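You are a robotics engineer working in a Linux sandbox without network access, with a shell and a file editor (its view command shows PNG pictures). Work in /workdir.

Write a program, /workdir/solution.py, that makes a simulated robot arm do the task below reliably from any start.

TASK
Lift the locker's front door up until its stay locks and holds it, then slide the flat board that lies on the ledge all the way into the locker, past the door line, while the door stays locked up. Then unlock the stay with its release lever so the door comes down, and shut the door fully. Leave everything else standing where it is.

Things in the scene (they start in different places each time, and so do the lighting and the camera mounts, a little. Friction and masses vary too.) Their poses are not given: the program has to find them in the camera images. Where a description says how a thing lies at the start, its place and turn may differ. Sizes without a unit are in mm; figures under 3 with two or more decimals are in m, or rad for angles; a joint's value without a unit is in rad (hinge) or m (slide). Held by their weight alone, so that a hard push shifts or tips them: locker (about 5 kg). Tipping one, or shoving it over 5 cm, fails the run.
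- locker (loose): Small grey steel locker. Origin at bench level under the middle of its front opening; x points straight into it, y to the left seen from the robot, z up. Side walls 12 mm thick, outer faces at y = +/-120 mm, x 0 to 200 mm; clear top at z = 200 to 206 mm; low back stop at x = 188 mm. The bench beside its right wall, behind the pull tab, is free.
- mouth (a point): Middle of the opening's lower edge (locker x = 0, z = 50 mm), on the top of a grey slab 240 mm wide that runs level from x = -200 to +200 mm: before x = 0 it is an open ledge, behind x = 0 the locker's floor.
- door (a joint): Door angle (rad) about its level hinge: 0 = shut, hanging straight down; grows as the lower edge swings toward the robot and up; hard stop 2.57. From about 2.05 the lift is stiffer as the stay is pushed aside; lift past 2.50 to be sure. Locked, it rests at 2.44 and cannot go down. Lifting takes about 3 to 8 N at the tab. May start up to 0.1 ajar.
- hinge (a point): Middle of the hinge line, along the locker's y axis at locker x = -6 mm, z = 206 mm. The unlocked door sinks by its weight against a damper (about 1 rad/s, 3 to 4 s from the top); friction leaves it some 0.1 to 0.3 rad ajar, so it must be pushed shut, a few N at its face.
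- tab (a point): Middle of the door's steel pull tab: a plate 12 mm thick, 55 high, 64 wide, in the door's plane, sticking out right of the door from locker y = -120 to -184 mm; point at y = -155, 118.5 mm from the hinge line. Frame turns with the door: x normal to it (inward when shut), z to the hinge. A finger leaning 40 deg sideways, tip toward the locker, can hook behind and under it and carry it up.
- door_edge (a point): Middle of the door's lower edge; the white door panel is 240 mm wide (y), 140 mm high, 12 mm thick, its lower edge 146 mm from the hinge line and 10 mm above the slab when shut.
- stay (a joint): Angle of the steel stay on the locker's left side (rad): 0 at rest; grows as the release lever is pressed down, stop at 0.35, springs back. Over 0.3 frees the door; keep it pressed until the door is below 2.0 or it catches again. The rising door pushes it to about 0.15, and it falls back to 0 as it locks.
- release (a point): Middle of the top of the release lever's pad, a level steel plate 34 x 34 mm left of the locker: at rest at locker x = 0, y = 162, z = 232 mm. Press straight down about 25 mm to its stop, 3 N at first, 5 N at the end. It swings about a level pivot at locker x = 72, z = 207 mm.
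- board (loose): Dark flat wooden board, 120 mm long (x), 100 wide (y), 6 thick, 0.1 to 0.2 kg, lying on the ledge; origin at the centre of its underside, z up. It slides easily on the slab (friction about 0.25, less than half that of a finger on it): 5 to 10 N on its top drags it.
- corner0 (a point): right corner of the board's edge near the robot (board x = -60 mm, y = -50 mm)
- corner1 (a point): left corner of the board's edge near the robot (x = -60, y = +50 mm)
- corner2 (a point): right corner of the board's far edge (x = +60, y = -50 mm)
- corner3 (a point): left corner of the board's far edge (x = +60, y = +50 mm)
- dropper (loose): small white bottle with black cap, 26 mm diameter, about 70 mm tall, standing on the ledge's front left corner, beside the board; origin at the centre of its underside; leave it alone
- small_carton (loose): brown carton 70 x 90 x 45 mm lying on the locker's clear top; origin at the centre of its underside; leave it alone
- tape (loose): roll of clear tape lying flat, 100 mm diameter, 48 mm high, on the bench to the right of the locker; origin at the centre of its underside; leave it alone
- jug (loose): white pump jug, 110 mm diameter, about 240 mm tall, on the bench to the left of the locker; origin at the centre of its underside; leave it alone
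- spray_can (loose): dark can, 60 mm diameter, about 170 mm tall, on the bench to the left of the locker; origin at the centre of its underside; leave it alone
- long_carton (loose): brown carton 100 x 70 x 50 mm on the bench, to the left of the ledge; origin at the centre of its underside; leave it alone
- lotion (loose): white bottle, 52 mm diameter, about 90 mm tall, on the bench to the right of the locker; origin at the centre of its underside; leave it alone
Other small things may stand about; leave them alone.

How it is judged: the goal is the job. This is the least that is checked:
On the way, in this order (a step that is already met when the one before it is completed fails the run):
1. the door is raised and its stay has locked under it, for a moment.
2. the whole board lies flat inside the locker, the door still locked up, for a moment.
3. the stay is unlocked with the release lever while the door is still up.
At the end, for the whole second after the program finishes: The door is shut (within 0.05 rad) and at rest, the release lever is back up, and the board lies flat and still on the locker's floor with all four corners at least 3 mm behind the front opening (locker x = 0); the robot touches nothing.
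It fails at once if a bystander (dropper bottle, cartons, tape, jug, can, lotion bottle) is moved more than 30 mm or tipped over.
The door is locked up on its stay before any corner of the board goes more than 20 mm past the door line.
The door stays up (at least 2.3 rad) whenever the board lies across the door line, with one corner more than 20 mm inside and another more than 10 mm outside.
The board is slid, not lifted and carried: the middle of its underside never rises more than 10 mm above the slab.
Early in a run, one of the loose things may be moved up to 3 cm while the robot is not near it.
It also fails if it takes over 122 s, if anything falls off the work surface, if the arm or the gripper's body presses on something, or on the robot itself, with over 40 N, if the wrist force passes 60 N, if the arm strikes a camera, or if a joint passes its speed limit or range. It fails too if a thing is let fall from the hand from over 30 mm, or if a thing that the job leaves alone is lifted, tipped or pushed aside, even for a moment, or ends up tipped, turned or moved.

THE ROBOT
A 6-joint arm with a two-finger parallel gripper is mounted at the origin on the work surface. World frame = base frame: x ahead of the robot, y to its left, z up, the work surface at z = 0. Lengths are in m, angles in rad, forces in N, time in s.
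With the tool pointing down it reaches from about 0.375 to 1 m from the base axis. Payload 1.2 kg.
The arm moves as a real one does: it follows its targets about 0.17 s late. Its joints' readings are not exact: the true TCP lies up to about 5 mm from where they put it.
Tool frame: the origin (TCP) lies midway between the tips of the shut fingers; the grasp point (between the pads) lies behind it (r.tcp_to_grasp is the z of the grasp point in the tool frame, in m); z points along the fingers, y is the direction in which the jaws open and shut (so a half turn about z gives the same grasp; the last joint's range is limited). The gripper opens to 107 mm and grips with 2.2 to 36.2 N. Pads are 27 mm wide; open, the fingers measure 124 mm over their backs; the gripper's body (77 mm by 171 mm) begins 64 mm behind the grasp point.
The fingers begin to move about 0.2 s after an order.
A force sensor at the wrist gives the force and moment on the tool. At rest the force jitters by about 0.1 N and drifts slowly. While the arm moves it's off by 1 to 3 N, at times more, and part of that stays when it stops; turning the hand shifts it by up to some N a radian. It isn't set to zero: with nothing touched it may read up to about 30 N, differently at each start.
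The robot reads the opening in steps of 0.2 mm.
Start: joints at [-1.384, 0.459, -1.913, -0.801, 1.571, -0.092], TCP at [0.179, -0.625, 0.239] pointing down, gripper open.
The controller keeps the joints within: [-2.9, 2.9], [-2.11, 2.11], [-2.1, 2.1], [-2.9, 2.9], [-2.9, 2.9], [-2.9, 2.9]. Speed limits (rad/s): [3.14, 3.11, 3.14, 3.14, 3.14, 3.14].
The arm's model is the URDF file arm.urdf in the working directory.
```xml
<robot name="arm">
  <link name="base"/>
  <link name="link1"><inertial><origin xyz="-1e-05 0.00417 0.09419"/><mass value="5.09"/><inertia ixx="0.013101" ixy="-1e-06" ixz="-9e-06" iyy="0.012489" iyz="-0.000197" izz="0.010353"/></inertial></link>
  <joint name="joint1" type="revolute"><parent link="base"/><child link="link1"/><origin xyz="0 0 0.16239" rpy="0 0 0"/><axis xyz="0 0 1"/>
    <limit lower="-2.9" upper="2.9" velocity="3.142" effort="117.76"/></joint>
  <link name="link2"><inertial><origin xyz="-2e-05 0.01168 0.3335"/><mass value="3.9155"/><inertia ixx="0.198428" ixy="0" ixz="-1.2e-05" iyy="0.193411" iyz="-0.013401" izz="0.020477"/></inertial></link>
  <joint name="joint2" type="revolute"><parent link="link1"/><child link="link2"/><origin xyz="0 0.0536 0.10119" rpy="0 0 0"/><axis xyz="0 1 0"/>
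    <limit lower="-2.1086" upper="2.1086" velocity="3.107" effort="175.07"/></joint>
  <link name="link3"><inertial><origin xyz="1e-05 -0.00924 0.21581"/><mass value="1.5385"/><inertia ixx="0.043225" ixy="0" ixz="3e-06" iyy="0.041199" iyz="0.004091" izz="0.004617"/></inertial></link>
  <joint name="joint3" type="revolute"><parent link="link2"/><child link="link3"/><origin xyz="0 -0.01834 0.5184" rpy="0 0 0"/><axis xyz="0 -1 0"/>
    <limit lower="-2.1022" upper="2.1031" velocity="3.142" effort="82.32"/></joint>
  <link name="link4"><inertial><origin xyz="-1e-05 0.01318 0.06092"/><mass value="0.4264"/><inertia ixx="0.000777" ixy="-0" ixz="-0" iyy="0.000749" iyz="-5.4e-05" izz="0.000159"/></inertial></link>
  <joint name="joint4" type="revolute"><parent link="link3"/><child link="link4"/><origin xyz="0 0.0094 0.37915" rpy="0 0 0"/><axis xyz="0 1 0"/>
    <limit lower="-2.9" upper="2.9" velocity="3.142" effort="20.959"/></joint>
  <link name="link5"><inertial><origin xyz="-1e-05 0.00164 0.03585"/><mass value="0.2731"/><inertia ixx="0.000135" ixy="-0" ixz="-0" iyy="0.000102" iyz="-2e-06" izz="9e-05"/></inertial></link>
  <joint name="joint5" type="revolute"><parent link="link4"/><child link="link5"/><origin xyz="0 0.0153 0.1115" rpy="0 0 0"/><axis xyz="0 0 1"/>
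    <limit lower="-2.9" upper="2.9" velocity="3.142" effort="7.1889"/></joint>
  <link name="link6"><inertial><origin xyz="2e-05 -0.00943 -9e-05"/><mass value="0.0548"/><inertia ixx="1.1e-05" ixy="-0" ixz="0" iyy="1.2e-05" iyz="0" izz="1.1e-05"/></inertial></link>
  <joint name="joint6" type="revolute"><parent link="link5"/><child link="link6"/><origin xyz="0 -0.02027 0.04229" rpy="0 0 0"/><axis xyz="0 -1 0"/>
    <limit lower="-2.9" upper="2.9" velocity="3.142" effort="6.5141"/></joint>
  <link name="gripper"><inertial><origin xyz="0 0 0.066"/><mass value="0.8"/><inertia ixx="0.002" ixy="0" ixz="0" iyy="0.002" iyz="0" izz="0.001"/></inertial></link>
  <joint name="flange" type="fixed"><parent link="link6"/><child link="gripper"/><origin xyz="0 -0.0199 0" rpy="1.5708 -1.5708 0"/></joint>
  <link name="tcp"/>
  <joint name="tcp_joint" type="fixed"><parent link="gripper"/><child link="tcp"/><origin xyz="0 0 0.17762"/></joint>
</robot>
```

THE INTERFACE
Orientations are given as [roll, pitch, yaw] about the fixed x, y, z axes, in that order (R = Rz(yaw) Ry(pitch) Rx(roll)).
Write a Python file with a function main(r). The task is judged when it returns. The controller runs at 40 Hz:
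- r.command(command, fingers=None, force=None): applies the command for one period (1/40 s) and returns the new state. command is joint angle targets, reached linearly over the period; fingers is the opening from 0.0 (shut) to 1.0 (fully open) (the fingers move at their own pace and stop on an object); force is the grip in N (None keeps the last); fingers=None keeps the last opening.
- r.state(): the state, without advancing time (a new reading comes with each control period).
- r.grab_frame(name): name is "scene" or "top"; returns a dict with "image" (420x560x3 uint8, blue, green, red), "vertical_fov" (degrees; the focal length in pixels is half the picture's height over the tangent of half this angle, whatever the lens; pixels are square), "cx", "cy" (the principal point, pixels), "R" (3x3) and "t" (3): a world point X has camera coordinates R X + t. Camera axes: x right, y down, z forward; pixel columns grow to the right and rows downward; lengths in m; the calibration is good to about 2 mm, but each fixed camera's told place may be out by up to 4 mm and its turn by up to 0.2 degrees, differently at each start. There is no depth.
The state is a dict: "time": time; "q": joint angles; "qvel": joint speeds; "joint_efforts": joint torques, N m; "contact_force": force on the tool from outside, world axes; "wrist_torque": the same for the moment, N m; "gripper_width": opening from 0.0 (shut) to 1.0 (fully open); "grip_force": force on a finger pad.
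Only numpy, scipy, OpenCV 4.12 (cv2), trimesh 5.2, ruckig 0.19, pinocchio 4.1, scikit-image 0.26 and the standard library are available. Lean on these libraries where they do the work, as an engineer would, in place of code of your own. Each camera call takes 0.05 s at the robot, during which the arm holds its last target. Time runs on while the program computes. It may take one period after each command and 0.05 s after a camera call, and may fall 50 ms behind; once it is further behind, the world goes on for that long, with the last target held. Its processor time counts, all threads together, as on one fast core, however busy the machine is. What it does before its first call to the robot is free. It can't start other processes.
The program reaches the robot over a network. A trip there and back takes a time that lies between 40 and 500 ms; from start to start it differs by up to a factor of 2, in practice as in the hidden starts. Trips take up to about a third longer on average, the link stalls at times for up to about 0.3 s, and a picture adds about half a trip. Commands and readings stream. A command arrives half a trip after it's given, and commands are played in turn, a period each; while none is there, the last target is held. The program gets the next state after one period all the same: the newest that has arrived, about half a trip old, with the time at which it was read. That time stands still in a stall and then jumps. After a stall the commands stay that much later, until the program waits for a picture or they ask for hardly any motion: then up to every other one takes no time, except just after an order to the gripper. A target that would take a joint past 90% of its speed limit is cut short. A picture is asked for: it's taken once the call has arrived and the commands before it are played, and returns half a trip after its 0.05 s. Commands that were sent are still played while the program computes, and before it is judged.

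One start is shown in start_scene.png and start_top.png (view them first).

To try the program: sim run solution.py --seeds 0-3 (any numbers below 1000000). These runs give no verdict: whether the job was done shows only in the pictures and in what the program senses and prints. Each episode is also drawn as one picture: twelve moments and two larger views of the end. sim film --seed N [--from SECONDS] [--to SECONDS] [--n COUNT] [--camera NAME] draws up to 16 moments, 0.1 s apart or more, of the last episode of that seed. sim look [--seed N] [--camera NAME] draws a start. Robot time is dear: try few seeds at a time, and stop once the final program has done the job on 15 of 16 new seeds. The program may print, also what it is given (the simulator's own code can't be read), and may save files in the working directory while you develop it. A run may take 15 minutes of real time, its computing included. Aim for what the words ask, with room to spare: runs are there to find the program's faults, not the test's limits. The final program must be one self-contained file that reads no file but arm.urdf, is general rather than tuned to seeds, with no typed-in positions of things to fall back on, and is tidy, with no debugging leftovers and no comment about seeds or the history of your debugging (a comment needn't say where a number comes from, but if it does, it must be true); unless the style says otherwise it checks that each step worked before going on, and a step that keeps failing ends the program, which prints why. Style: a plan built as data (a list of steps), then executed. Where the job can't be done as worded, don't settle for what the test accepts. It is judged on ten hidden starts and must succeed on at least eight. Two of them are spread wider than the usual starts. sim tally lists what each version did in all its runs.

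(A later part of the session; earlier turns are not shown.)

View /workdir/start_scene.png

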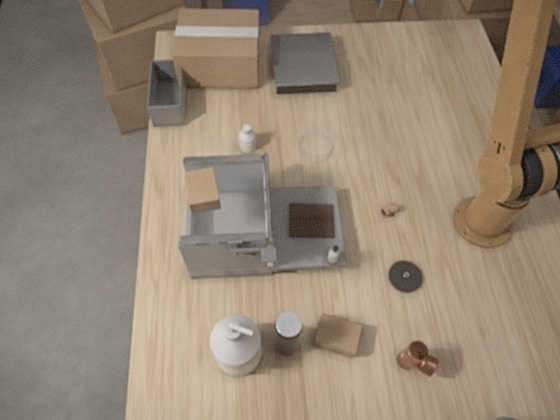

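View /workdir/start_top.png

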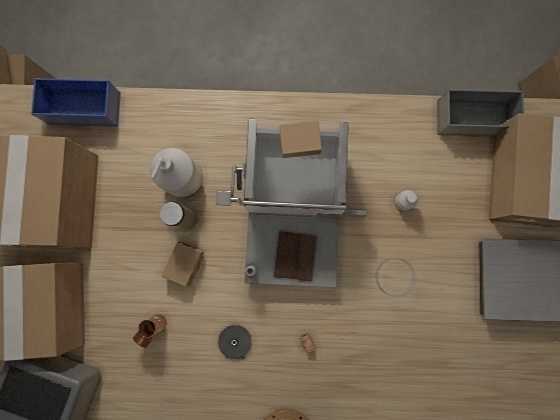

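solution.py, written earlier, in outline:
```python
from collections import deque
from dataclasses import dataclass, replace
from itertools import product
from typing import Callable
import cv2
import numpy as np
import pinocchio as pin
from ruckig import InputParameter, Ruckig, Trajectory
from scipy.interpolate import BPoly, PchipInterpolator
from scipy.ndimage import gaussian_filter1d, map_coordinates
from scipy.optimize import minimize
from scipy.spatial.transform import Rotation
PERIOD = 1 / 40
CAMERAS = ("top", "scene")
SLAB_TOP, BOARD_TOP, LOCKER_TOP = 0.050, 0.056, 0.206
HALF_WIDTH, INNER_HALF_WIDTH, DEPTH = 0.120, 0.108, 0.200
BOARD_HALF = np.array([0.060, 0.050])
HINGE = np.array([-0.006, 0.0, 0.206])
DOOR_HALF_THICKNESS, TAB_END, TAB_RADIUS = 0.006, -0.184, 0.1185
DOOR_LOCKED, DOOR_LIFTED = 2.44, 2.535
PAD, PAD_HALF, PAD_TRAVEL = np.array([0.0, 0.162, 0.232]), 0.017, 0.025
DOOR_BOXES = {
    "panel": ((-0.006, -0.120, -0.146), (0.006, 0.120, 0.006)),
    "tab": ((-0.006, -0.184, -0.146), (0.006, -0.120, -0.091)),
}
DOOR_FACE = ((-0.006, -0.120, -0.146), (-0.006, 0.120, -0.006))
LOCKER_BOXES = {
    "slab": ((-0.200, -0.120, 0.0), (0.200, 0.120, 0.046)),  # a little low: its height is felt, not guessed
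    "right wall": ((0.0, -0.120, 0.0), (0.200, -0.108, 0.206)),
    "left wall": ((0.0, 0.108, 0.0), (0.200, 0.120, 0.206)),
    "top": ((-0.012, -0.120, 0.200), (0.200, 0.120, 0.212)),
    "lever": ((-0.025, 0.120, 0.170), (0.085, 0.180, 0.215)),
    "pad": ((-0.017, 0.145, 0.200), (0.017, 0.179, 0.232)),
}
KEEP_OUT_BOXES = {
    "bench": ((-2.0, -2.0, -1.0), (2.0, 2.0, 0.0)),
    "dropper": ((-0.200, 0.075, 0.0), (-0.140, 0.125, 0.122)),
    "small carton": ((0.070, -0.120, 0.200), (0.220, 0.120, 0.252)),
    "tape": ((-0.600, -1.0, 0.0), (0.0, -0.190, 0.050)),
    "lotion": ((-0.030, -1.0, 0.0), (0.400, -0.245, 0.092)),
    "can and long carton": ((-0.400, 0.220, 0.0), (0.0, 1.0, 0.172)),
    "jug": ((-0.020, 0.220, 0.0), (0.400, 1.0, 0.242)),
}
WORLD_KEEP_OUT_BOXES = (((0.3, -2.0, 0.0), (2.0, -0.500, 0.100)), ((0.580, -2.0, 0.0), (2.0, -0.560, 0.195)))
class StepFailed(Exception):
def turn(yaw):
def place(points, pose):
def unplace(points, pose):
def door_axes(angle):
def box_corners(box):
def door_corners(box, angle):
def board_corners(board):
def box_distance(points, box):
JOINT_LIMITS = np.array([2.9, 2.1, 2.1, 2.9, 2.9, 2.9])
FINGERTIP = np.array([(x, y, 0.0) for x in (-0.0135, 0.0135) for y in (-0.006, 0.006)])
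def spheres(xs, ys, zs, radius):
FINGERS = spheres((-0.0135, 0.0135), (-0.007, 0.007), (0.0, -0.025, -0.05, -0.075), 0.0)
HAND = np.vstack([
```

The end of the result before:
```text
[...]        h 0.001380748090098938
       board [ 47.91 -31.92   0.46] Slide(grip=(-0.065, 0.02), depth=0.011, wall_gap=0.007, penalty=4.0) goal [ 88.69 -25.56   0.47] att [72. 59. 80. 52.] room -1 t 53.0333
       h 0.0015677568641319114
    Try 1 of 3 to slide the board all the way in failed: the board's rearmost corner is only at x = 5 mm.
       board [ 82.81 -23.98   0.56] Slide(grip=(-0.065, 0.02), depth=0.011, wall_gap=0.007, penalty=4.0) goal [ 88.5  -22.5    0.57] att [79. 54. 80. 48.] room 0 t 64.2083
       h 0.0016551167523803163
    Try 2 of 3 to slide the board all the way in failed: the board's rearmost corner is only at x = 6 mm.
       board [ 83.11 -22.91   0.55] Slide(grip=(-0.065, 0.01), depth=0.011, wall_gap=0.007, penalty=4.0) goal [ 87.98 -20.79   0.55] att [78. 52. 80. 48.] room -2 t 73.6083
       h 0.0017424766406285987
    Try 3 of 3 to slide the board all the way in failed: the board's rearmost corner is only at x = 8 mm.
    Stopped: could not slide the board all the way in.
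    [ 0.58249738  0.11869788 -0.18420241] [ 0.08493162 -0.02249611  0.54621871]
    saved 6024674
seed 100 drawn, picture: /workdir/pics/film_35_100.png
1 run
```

```bash
cd /workdir && python dev/an.py 6024674
```

View /workdir/pics/f.png

View /workdir/pics/z.png

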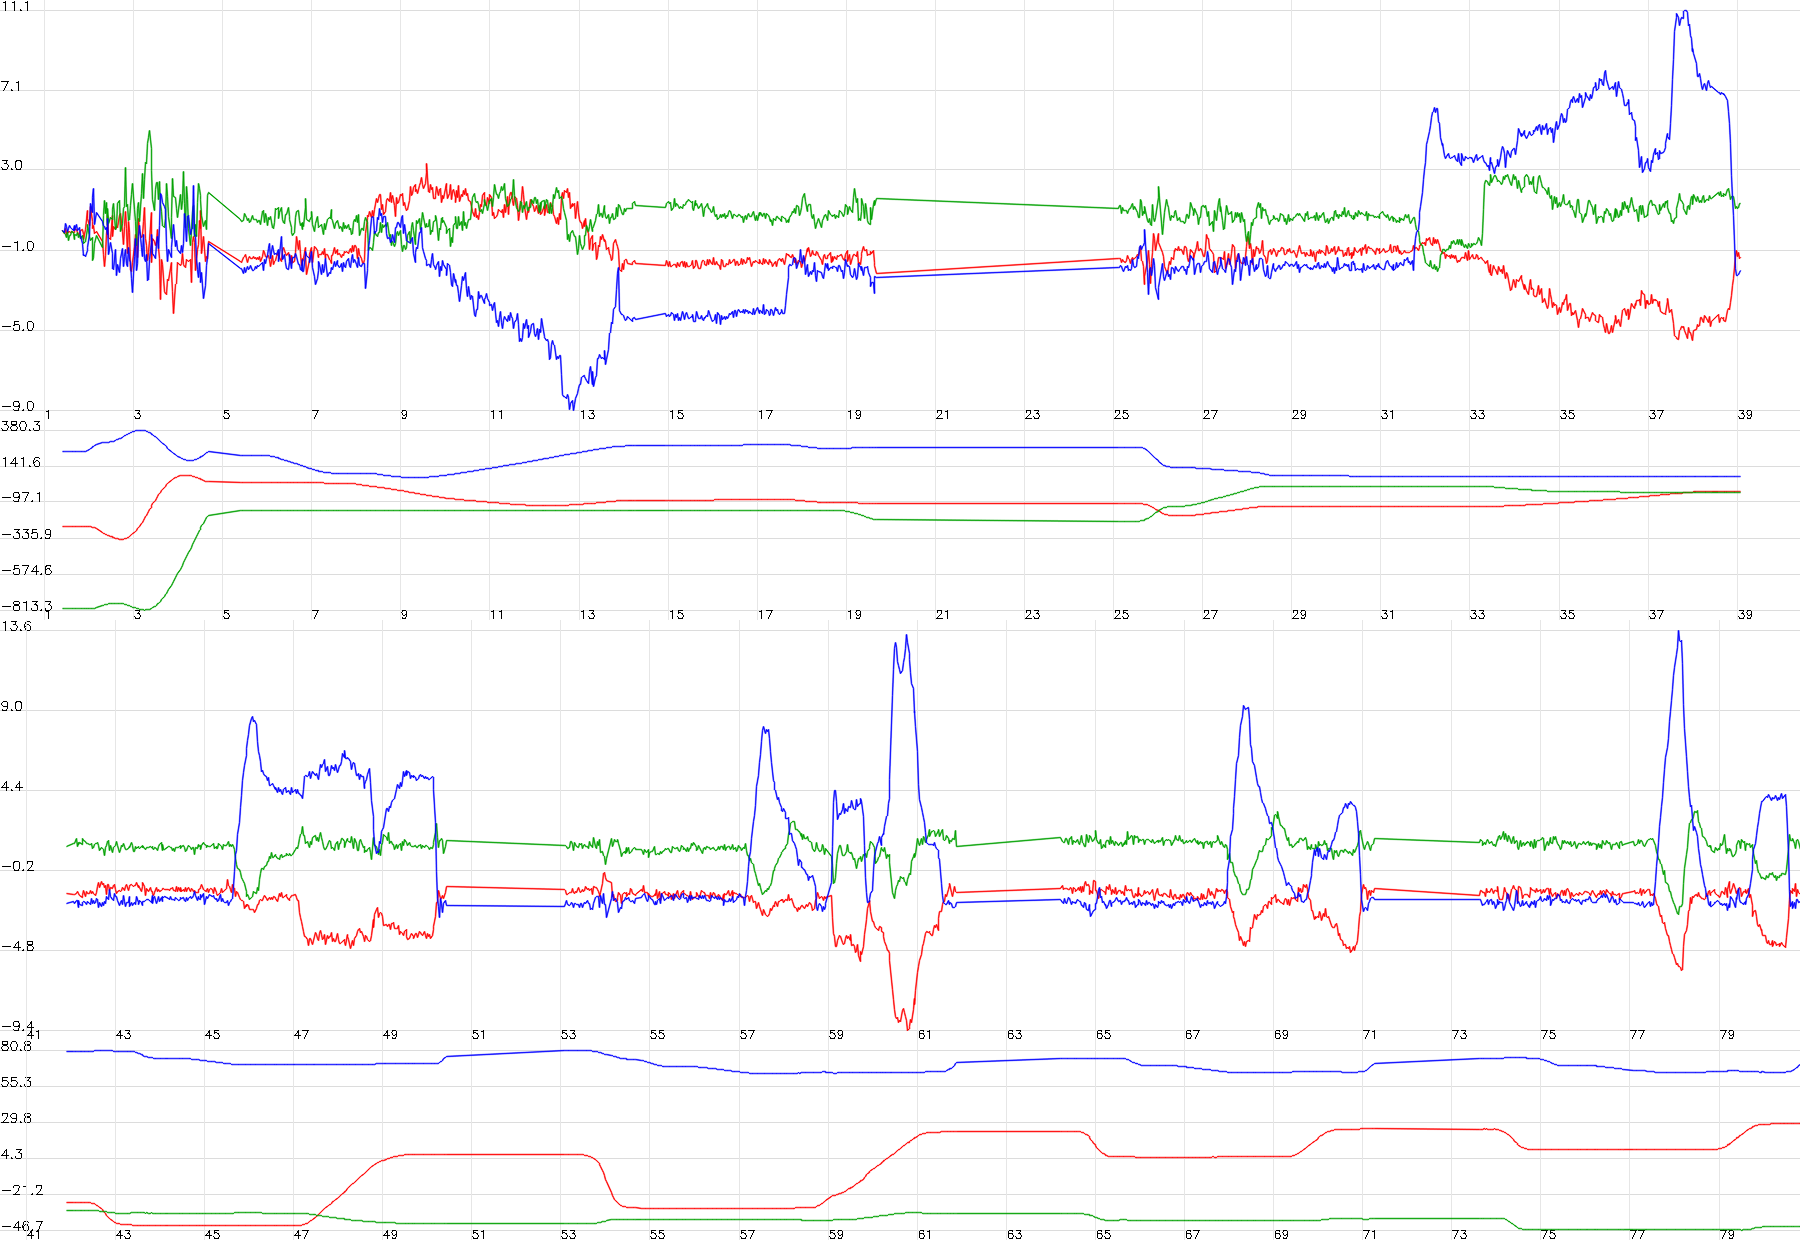

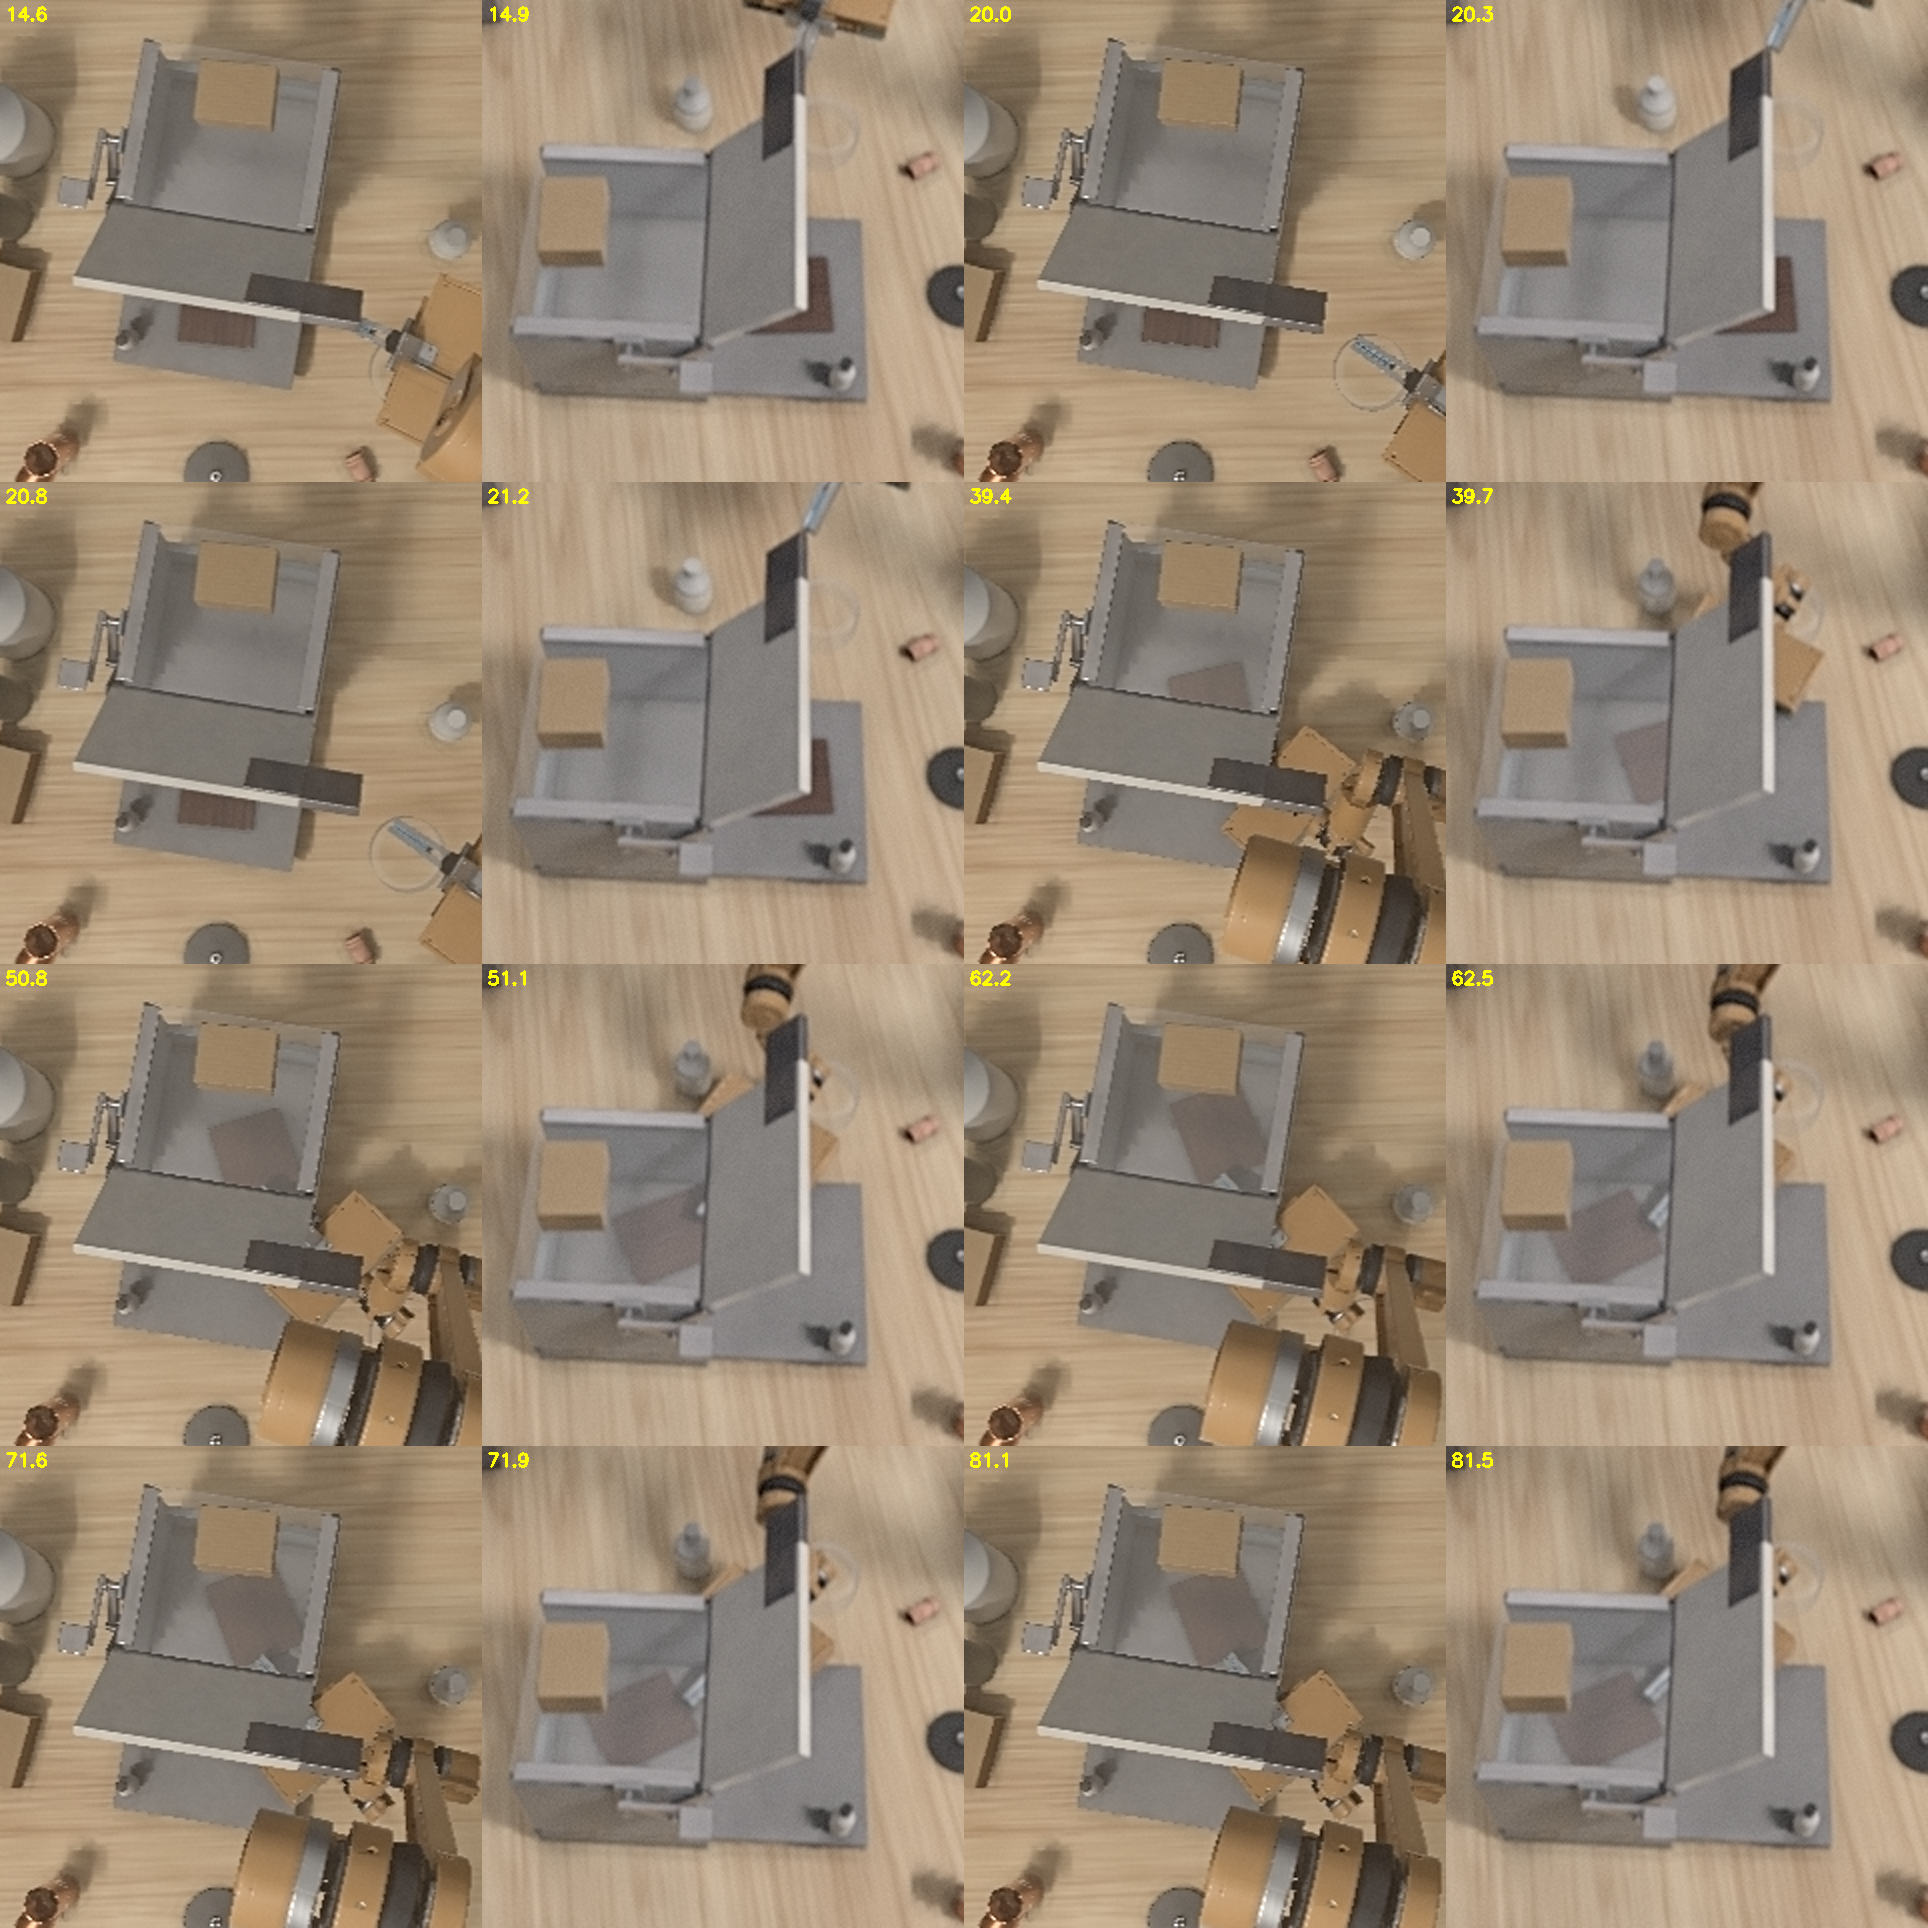

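```bash
cd /workdir && cat > dev/strokes.py <<'EOF'
import sys,os,pickle,glob; sys.path.insert(0,'/workdir'); os.chdir('/workdir')
import solution as S, numpy as np
K=S.KINEMATICS; out=[]
def one(fn):
    D=pickle.load(open(fn,'rb')); log=D['log']; fr=D['fr']; res=[]
    t=np.array([s['time'] for q,s in log]); Q=np.array([s['q'] for q,s in log]); F=np.array([s['contact_force'] for q,s in log])
    class A: kinematics=K
    def fit(i,guess,L):
        A.target=fr[i]['q']
        class R:
            def grab_frame(n): return fr[i+(n!='top')]['frame']
        sc=S.Scene(R,A); sc.registration=D['reg']; sc.locker=L; sc.door=2.44; sc.update(); sc.find_board([guess],(.035,.035,.9)); return sc.board,sc.locker
    for i in range(2,len(fr)-2,2):
        k=np.where((t>fr[i+1]['t'])&(t<fr[i+2]['t']))[0]
        if len(k)<50 or fr[i+2]['locker'] is None: continue
        L=fr[i+2]['locker']; P=K.poses(Q[k])[:,0]; tip=S.unplace(P[:,:3,3]+.0135*P[:,:3,0],L); ax=P[:,:3,2]@S.turn(L[2])
        low=(tip[:,2]<.07)&(abs(tip[:,1])<.11)
        if low.sum()<30: continue
        z=tip[:,2]; j=np.where(low)[0]
        vx=np.gradient(tip[:,0]); mv=low&(z<z[low].min()+.003)
        j=np.where(mv)[0]; j=np.arange(j[0],j[-1]+1)
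        if tip[j[-1],0]-tip[j[0],0]<.015: continue
        b0,_=fit(i,fr[i]['board'],L); b1,_=fit(i+2,fr[i+2]['board'],L)
        res.append(dict(run=fn[6:13],b0=b0,b1=b1,tip=tip[j],az=np.arctan2(ax[j,1],ax[j,0]),tilt=np.arccos(-ax[j,2]),F=(F[k][j]-F[k][max(j[0]-40,0)])@S.turn(L[2]),h=z[j].min()))
    return res
from multiprocessing import Pool
out=sum(Pool(4).map(one,sorted(glob.glob('data/r*.pkl'))),[])
pickle.dump(out,open('data/strokes.pkl','wb'))
for s in out:
    g0=S.unplace(s['tip'][0],s['b0']); g1=S.unplace(s['tip'][-1],s['b1'])
    print(s['run'],(s['b0']*[1e3,1e3,1]).round(2),(s['b1']*[1e3,1e3,1]).round(2),'grip',(g0[:2]*1e3).round(),(g1[:2]*1e3).round(),'az',np.degrees(s['az'][[0,-1]]).round(),'tilt',np.degrees(s['tilt'][[0,-1]]).round(),round(s['h']*1e3,1))
EOF
OMP_NUM_THREADS=1 python dev/strokes.py
```

```text
5835140 [-1.1998e+02 -3.3300e+00  7.0000e-02] [ -2.4  -46.77  -0.11] grip [-17.   9.] [-14.   8.] az [44. 44.] tilt [62. 72.] 57.0
5835140 [ -1.5  -46.17  -0.08] [ 8.948e+01 -5.446e+01 -1.000e-02] grip [-44. -11.] [-50.  -7.] az [31.  8.] tilt [70. 78.] 57.7
5892538 [-114.78  -40.22   -0.17] [-109.06  -79.36   -0.37] grip [-34.   1.] [68. 71.] az [48. 49.] tilt [58. 74.] 56.8
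5892538 [-109.06  -79.36   -0.37] [ 7.393e+01 -4.479e+01 -5.000e-02] grip [59. 52.] [-43. -16.] az [48. 23.] tilt [66. 78.] 57.6
5964725 [-91.79  12.48  -0.  ] [ 3.12 -7.86 -1.03] grip [-33.  -0.] [ 15. -43.] az [75. 56.] tilt [67. 74.] 56.9
5964725 [ 3.15 -8.74 -1.02] [ 83.02 -45.99   0.18] grip [-15. -59.] [-46.  27.] az [56. 32.] tilt [75. 80.] 57.3
5990668 [-1.158e+02 -9.010e+00 -3.000e-02] [ 7.500e+00 -4.388e+01 -4.000e-02] grip [-33.  -0.] [-31.  -1.] az [75. 56.] tilt [64. 72.] 57.0
5990668 [ 7.680e+00 -4.398e+01 -3.000e-02] [ 72.31 -34.34   0.32] grip [-44. -24.] [-38. -24.] az [53. 12.] tilt [71. 80.] 57.6
5990668 [ 71.24 -34.13   0.31] [ 87.55 -33.67   0.24] grip [-43.  23.] [-44.  25.] az [4. 4.] tilt [79. 80.] 58.3
6024674 [-9.695e+01 -5.820e+00  9.000e-02] [ -0.37 -30.12   0.39] grip [-31.   8.] [-29.   5.] az [83. 60.] tilt [64. 76.] 56.9
6024674 [ -0.41 -30.04   0.39] [ 47.55 -32.     0.46] grip [-44.  10.] [-43.   7.] az [62. 56.] tilt [75. 80.] 57.3
6024674 [ 47.6  -32.01   0.46] [ 83.08 -24.65   0.57] grip [-77.  26.] [-58.  23.] az [59. 52.] tilt [72. 80.] 51.4
6024674 [ 84.2  -24.4    0.53] [ 83.11 -22.91   0.55] grip [-79.  26.] [-60.  16.] az [54. 48.] tilt [79. 80.] 51.6
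6024674 [ 83.04 -23.23   0.56] [ 84.82 -23.26   0.53] grip [-77.  18.] [-62.  10.] az [52. 48.] tilt [78. 80.] 51.5
6056629 [-98.07 -35.54  -0.17] [ 4.870e+00 -4.784e+01 -1.000e-02] grip [-33. -10.] [-32.  -8.] az [48. 48.] tilt [60. 64.] 57.0
6056629 [ 4.880e+00 -4.784e+01 -1.000e-02] [ 82.71 -48.5    0.11] grip [-44. -10.] [-46.  -7.] az [44. 12.] tilt [68. 78.] 57.6
6069633 [-102.51    1.03    0.33] [  6.37 -43.87   0.13] grip [-31.  32.] [-34.  36.] az [52. 40.] tilt [62. 76.] 56.8
6069633 [  5.21 -42.58   0.14] [ 75.75 -31.49   0.31] grip [-43. -13.] [-38. -14.] az [41. 12.] tilt [68. 78.] 57.4
6080984 [-1.0651e+02 -1.9200e+01  3.0000e-02] [ -0.9  -47.96  -0.09] grip [-32.   8.] [-31.   9.] az [71. 56.] tilt [62. 74.] 56.8
6080984 [ -0.96 -47.77  -0.09] [ 7.370e+01 -5.296e+01 -5.000e-02] grip [-46. -10.] [-43. -11.] az [56. 32.] tilt [68. 80.] 57.4
6102388 [-96.2   21.87   0.33] [  9.53 -17.7    0.46] grip [-33.  28.] [-31.  19.] az [67. 44.] tilt [77. 78.] 57.1
6102388 [  9.97 -17.86   0.47] [ 9.061e+01 -4.746e+01  1.000e-02] grip [-44.  26.] [-46.  26.] az [48.  8.] tilt [78. 80.] 57.7
6123706 [-108.26   11.53    0.24] [  2.21 -48.98  -0.16] grip [-19.  24.] [-20.  24.] az [48. 28.] tilt [60. 74.] 56.8
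6123706 [  2.34 -48.82  -0.16] [ 86.98 -24.86  -0.3 ] grip [-44. -24.] [-41. -22.] az [28. 12.] tilt [70. 78.] 57.4
6144023 [-1.1548e+02 -5.7620e+01  2.0000e-02] [  4.89 -42.71  -0.25] grip [-18.   0.] [-18.  -1.] az [60. 28.] tilt [64. 74.] 57.1
6144023 [  3.32 -45.    -0.22] [ 83.18 -28.16  -0.85] grip [-44. -20.] [-42. -14.] az [38.  8.] tilt [74. 80.] 57.7
6161442 [-1.2805e+02  1.3620e+01  6.0000e-02] [ -4.55 -46.46  -0.17] grip [-16.   8.] [-12.   7.] az [44. 40.] tilt [58. 70.] 56.8
6161442 [ -3.8  -46.67  -0.17] [ 78.33 -57.24  -0.11] grip [-45. -10.] [-41.  -8.] az [32. -0.] tilt [68. 76.] 57.5
```

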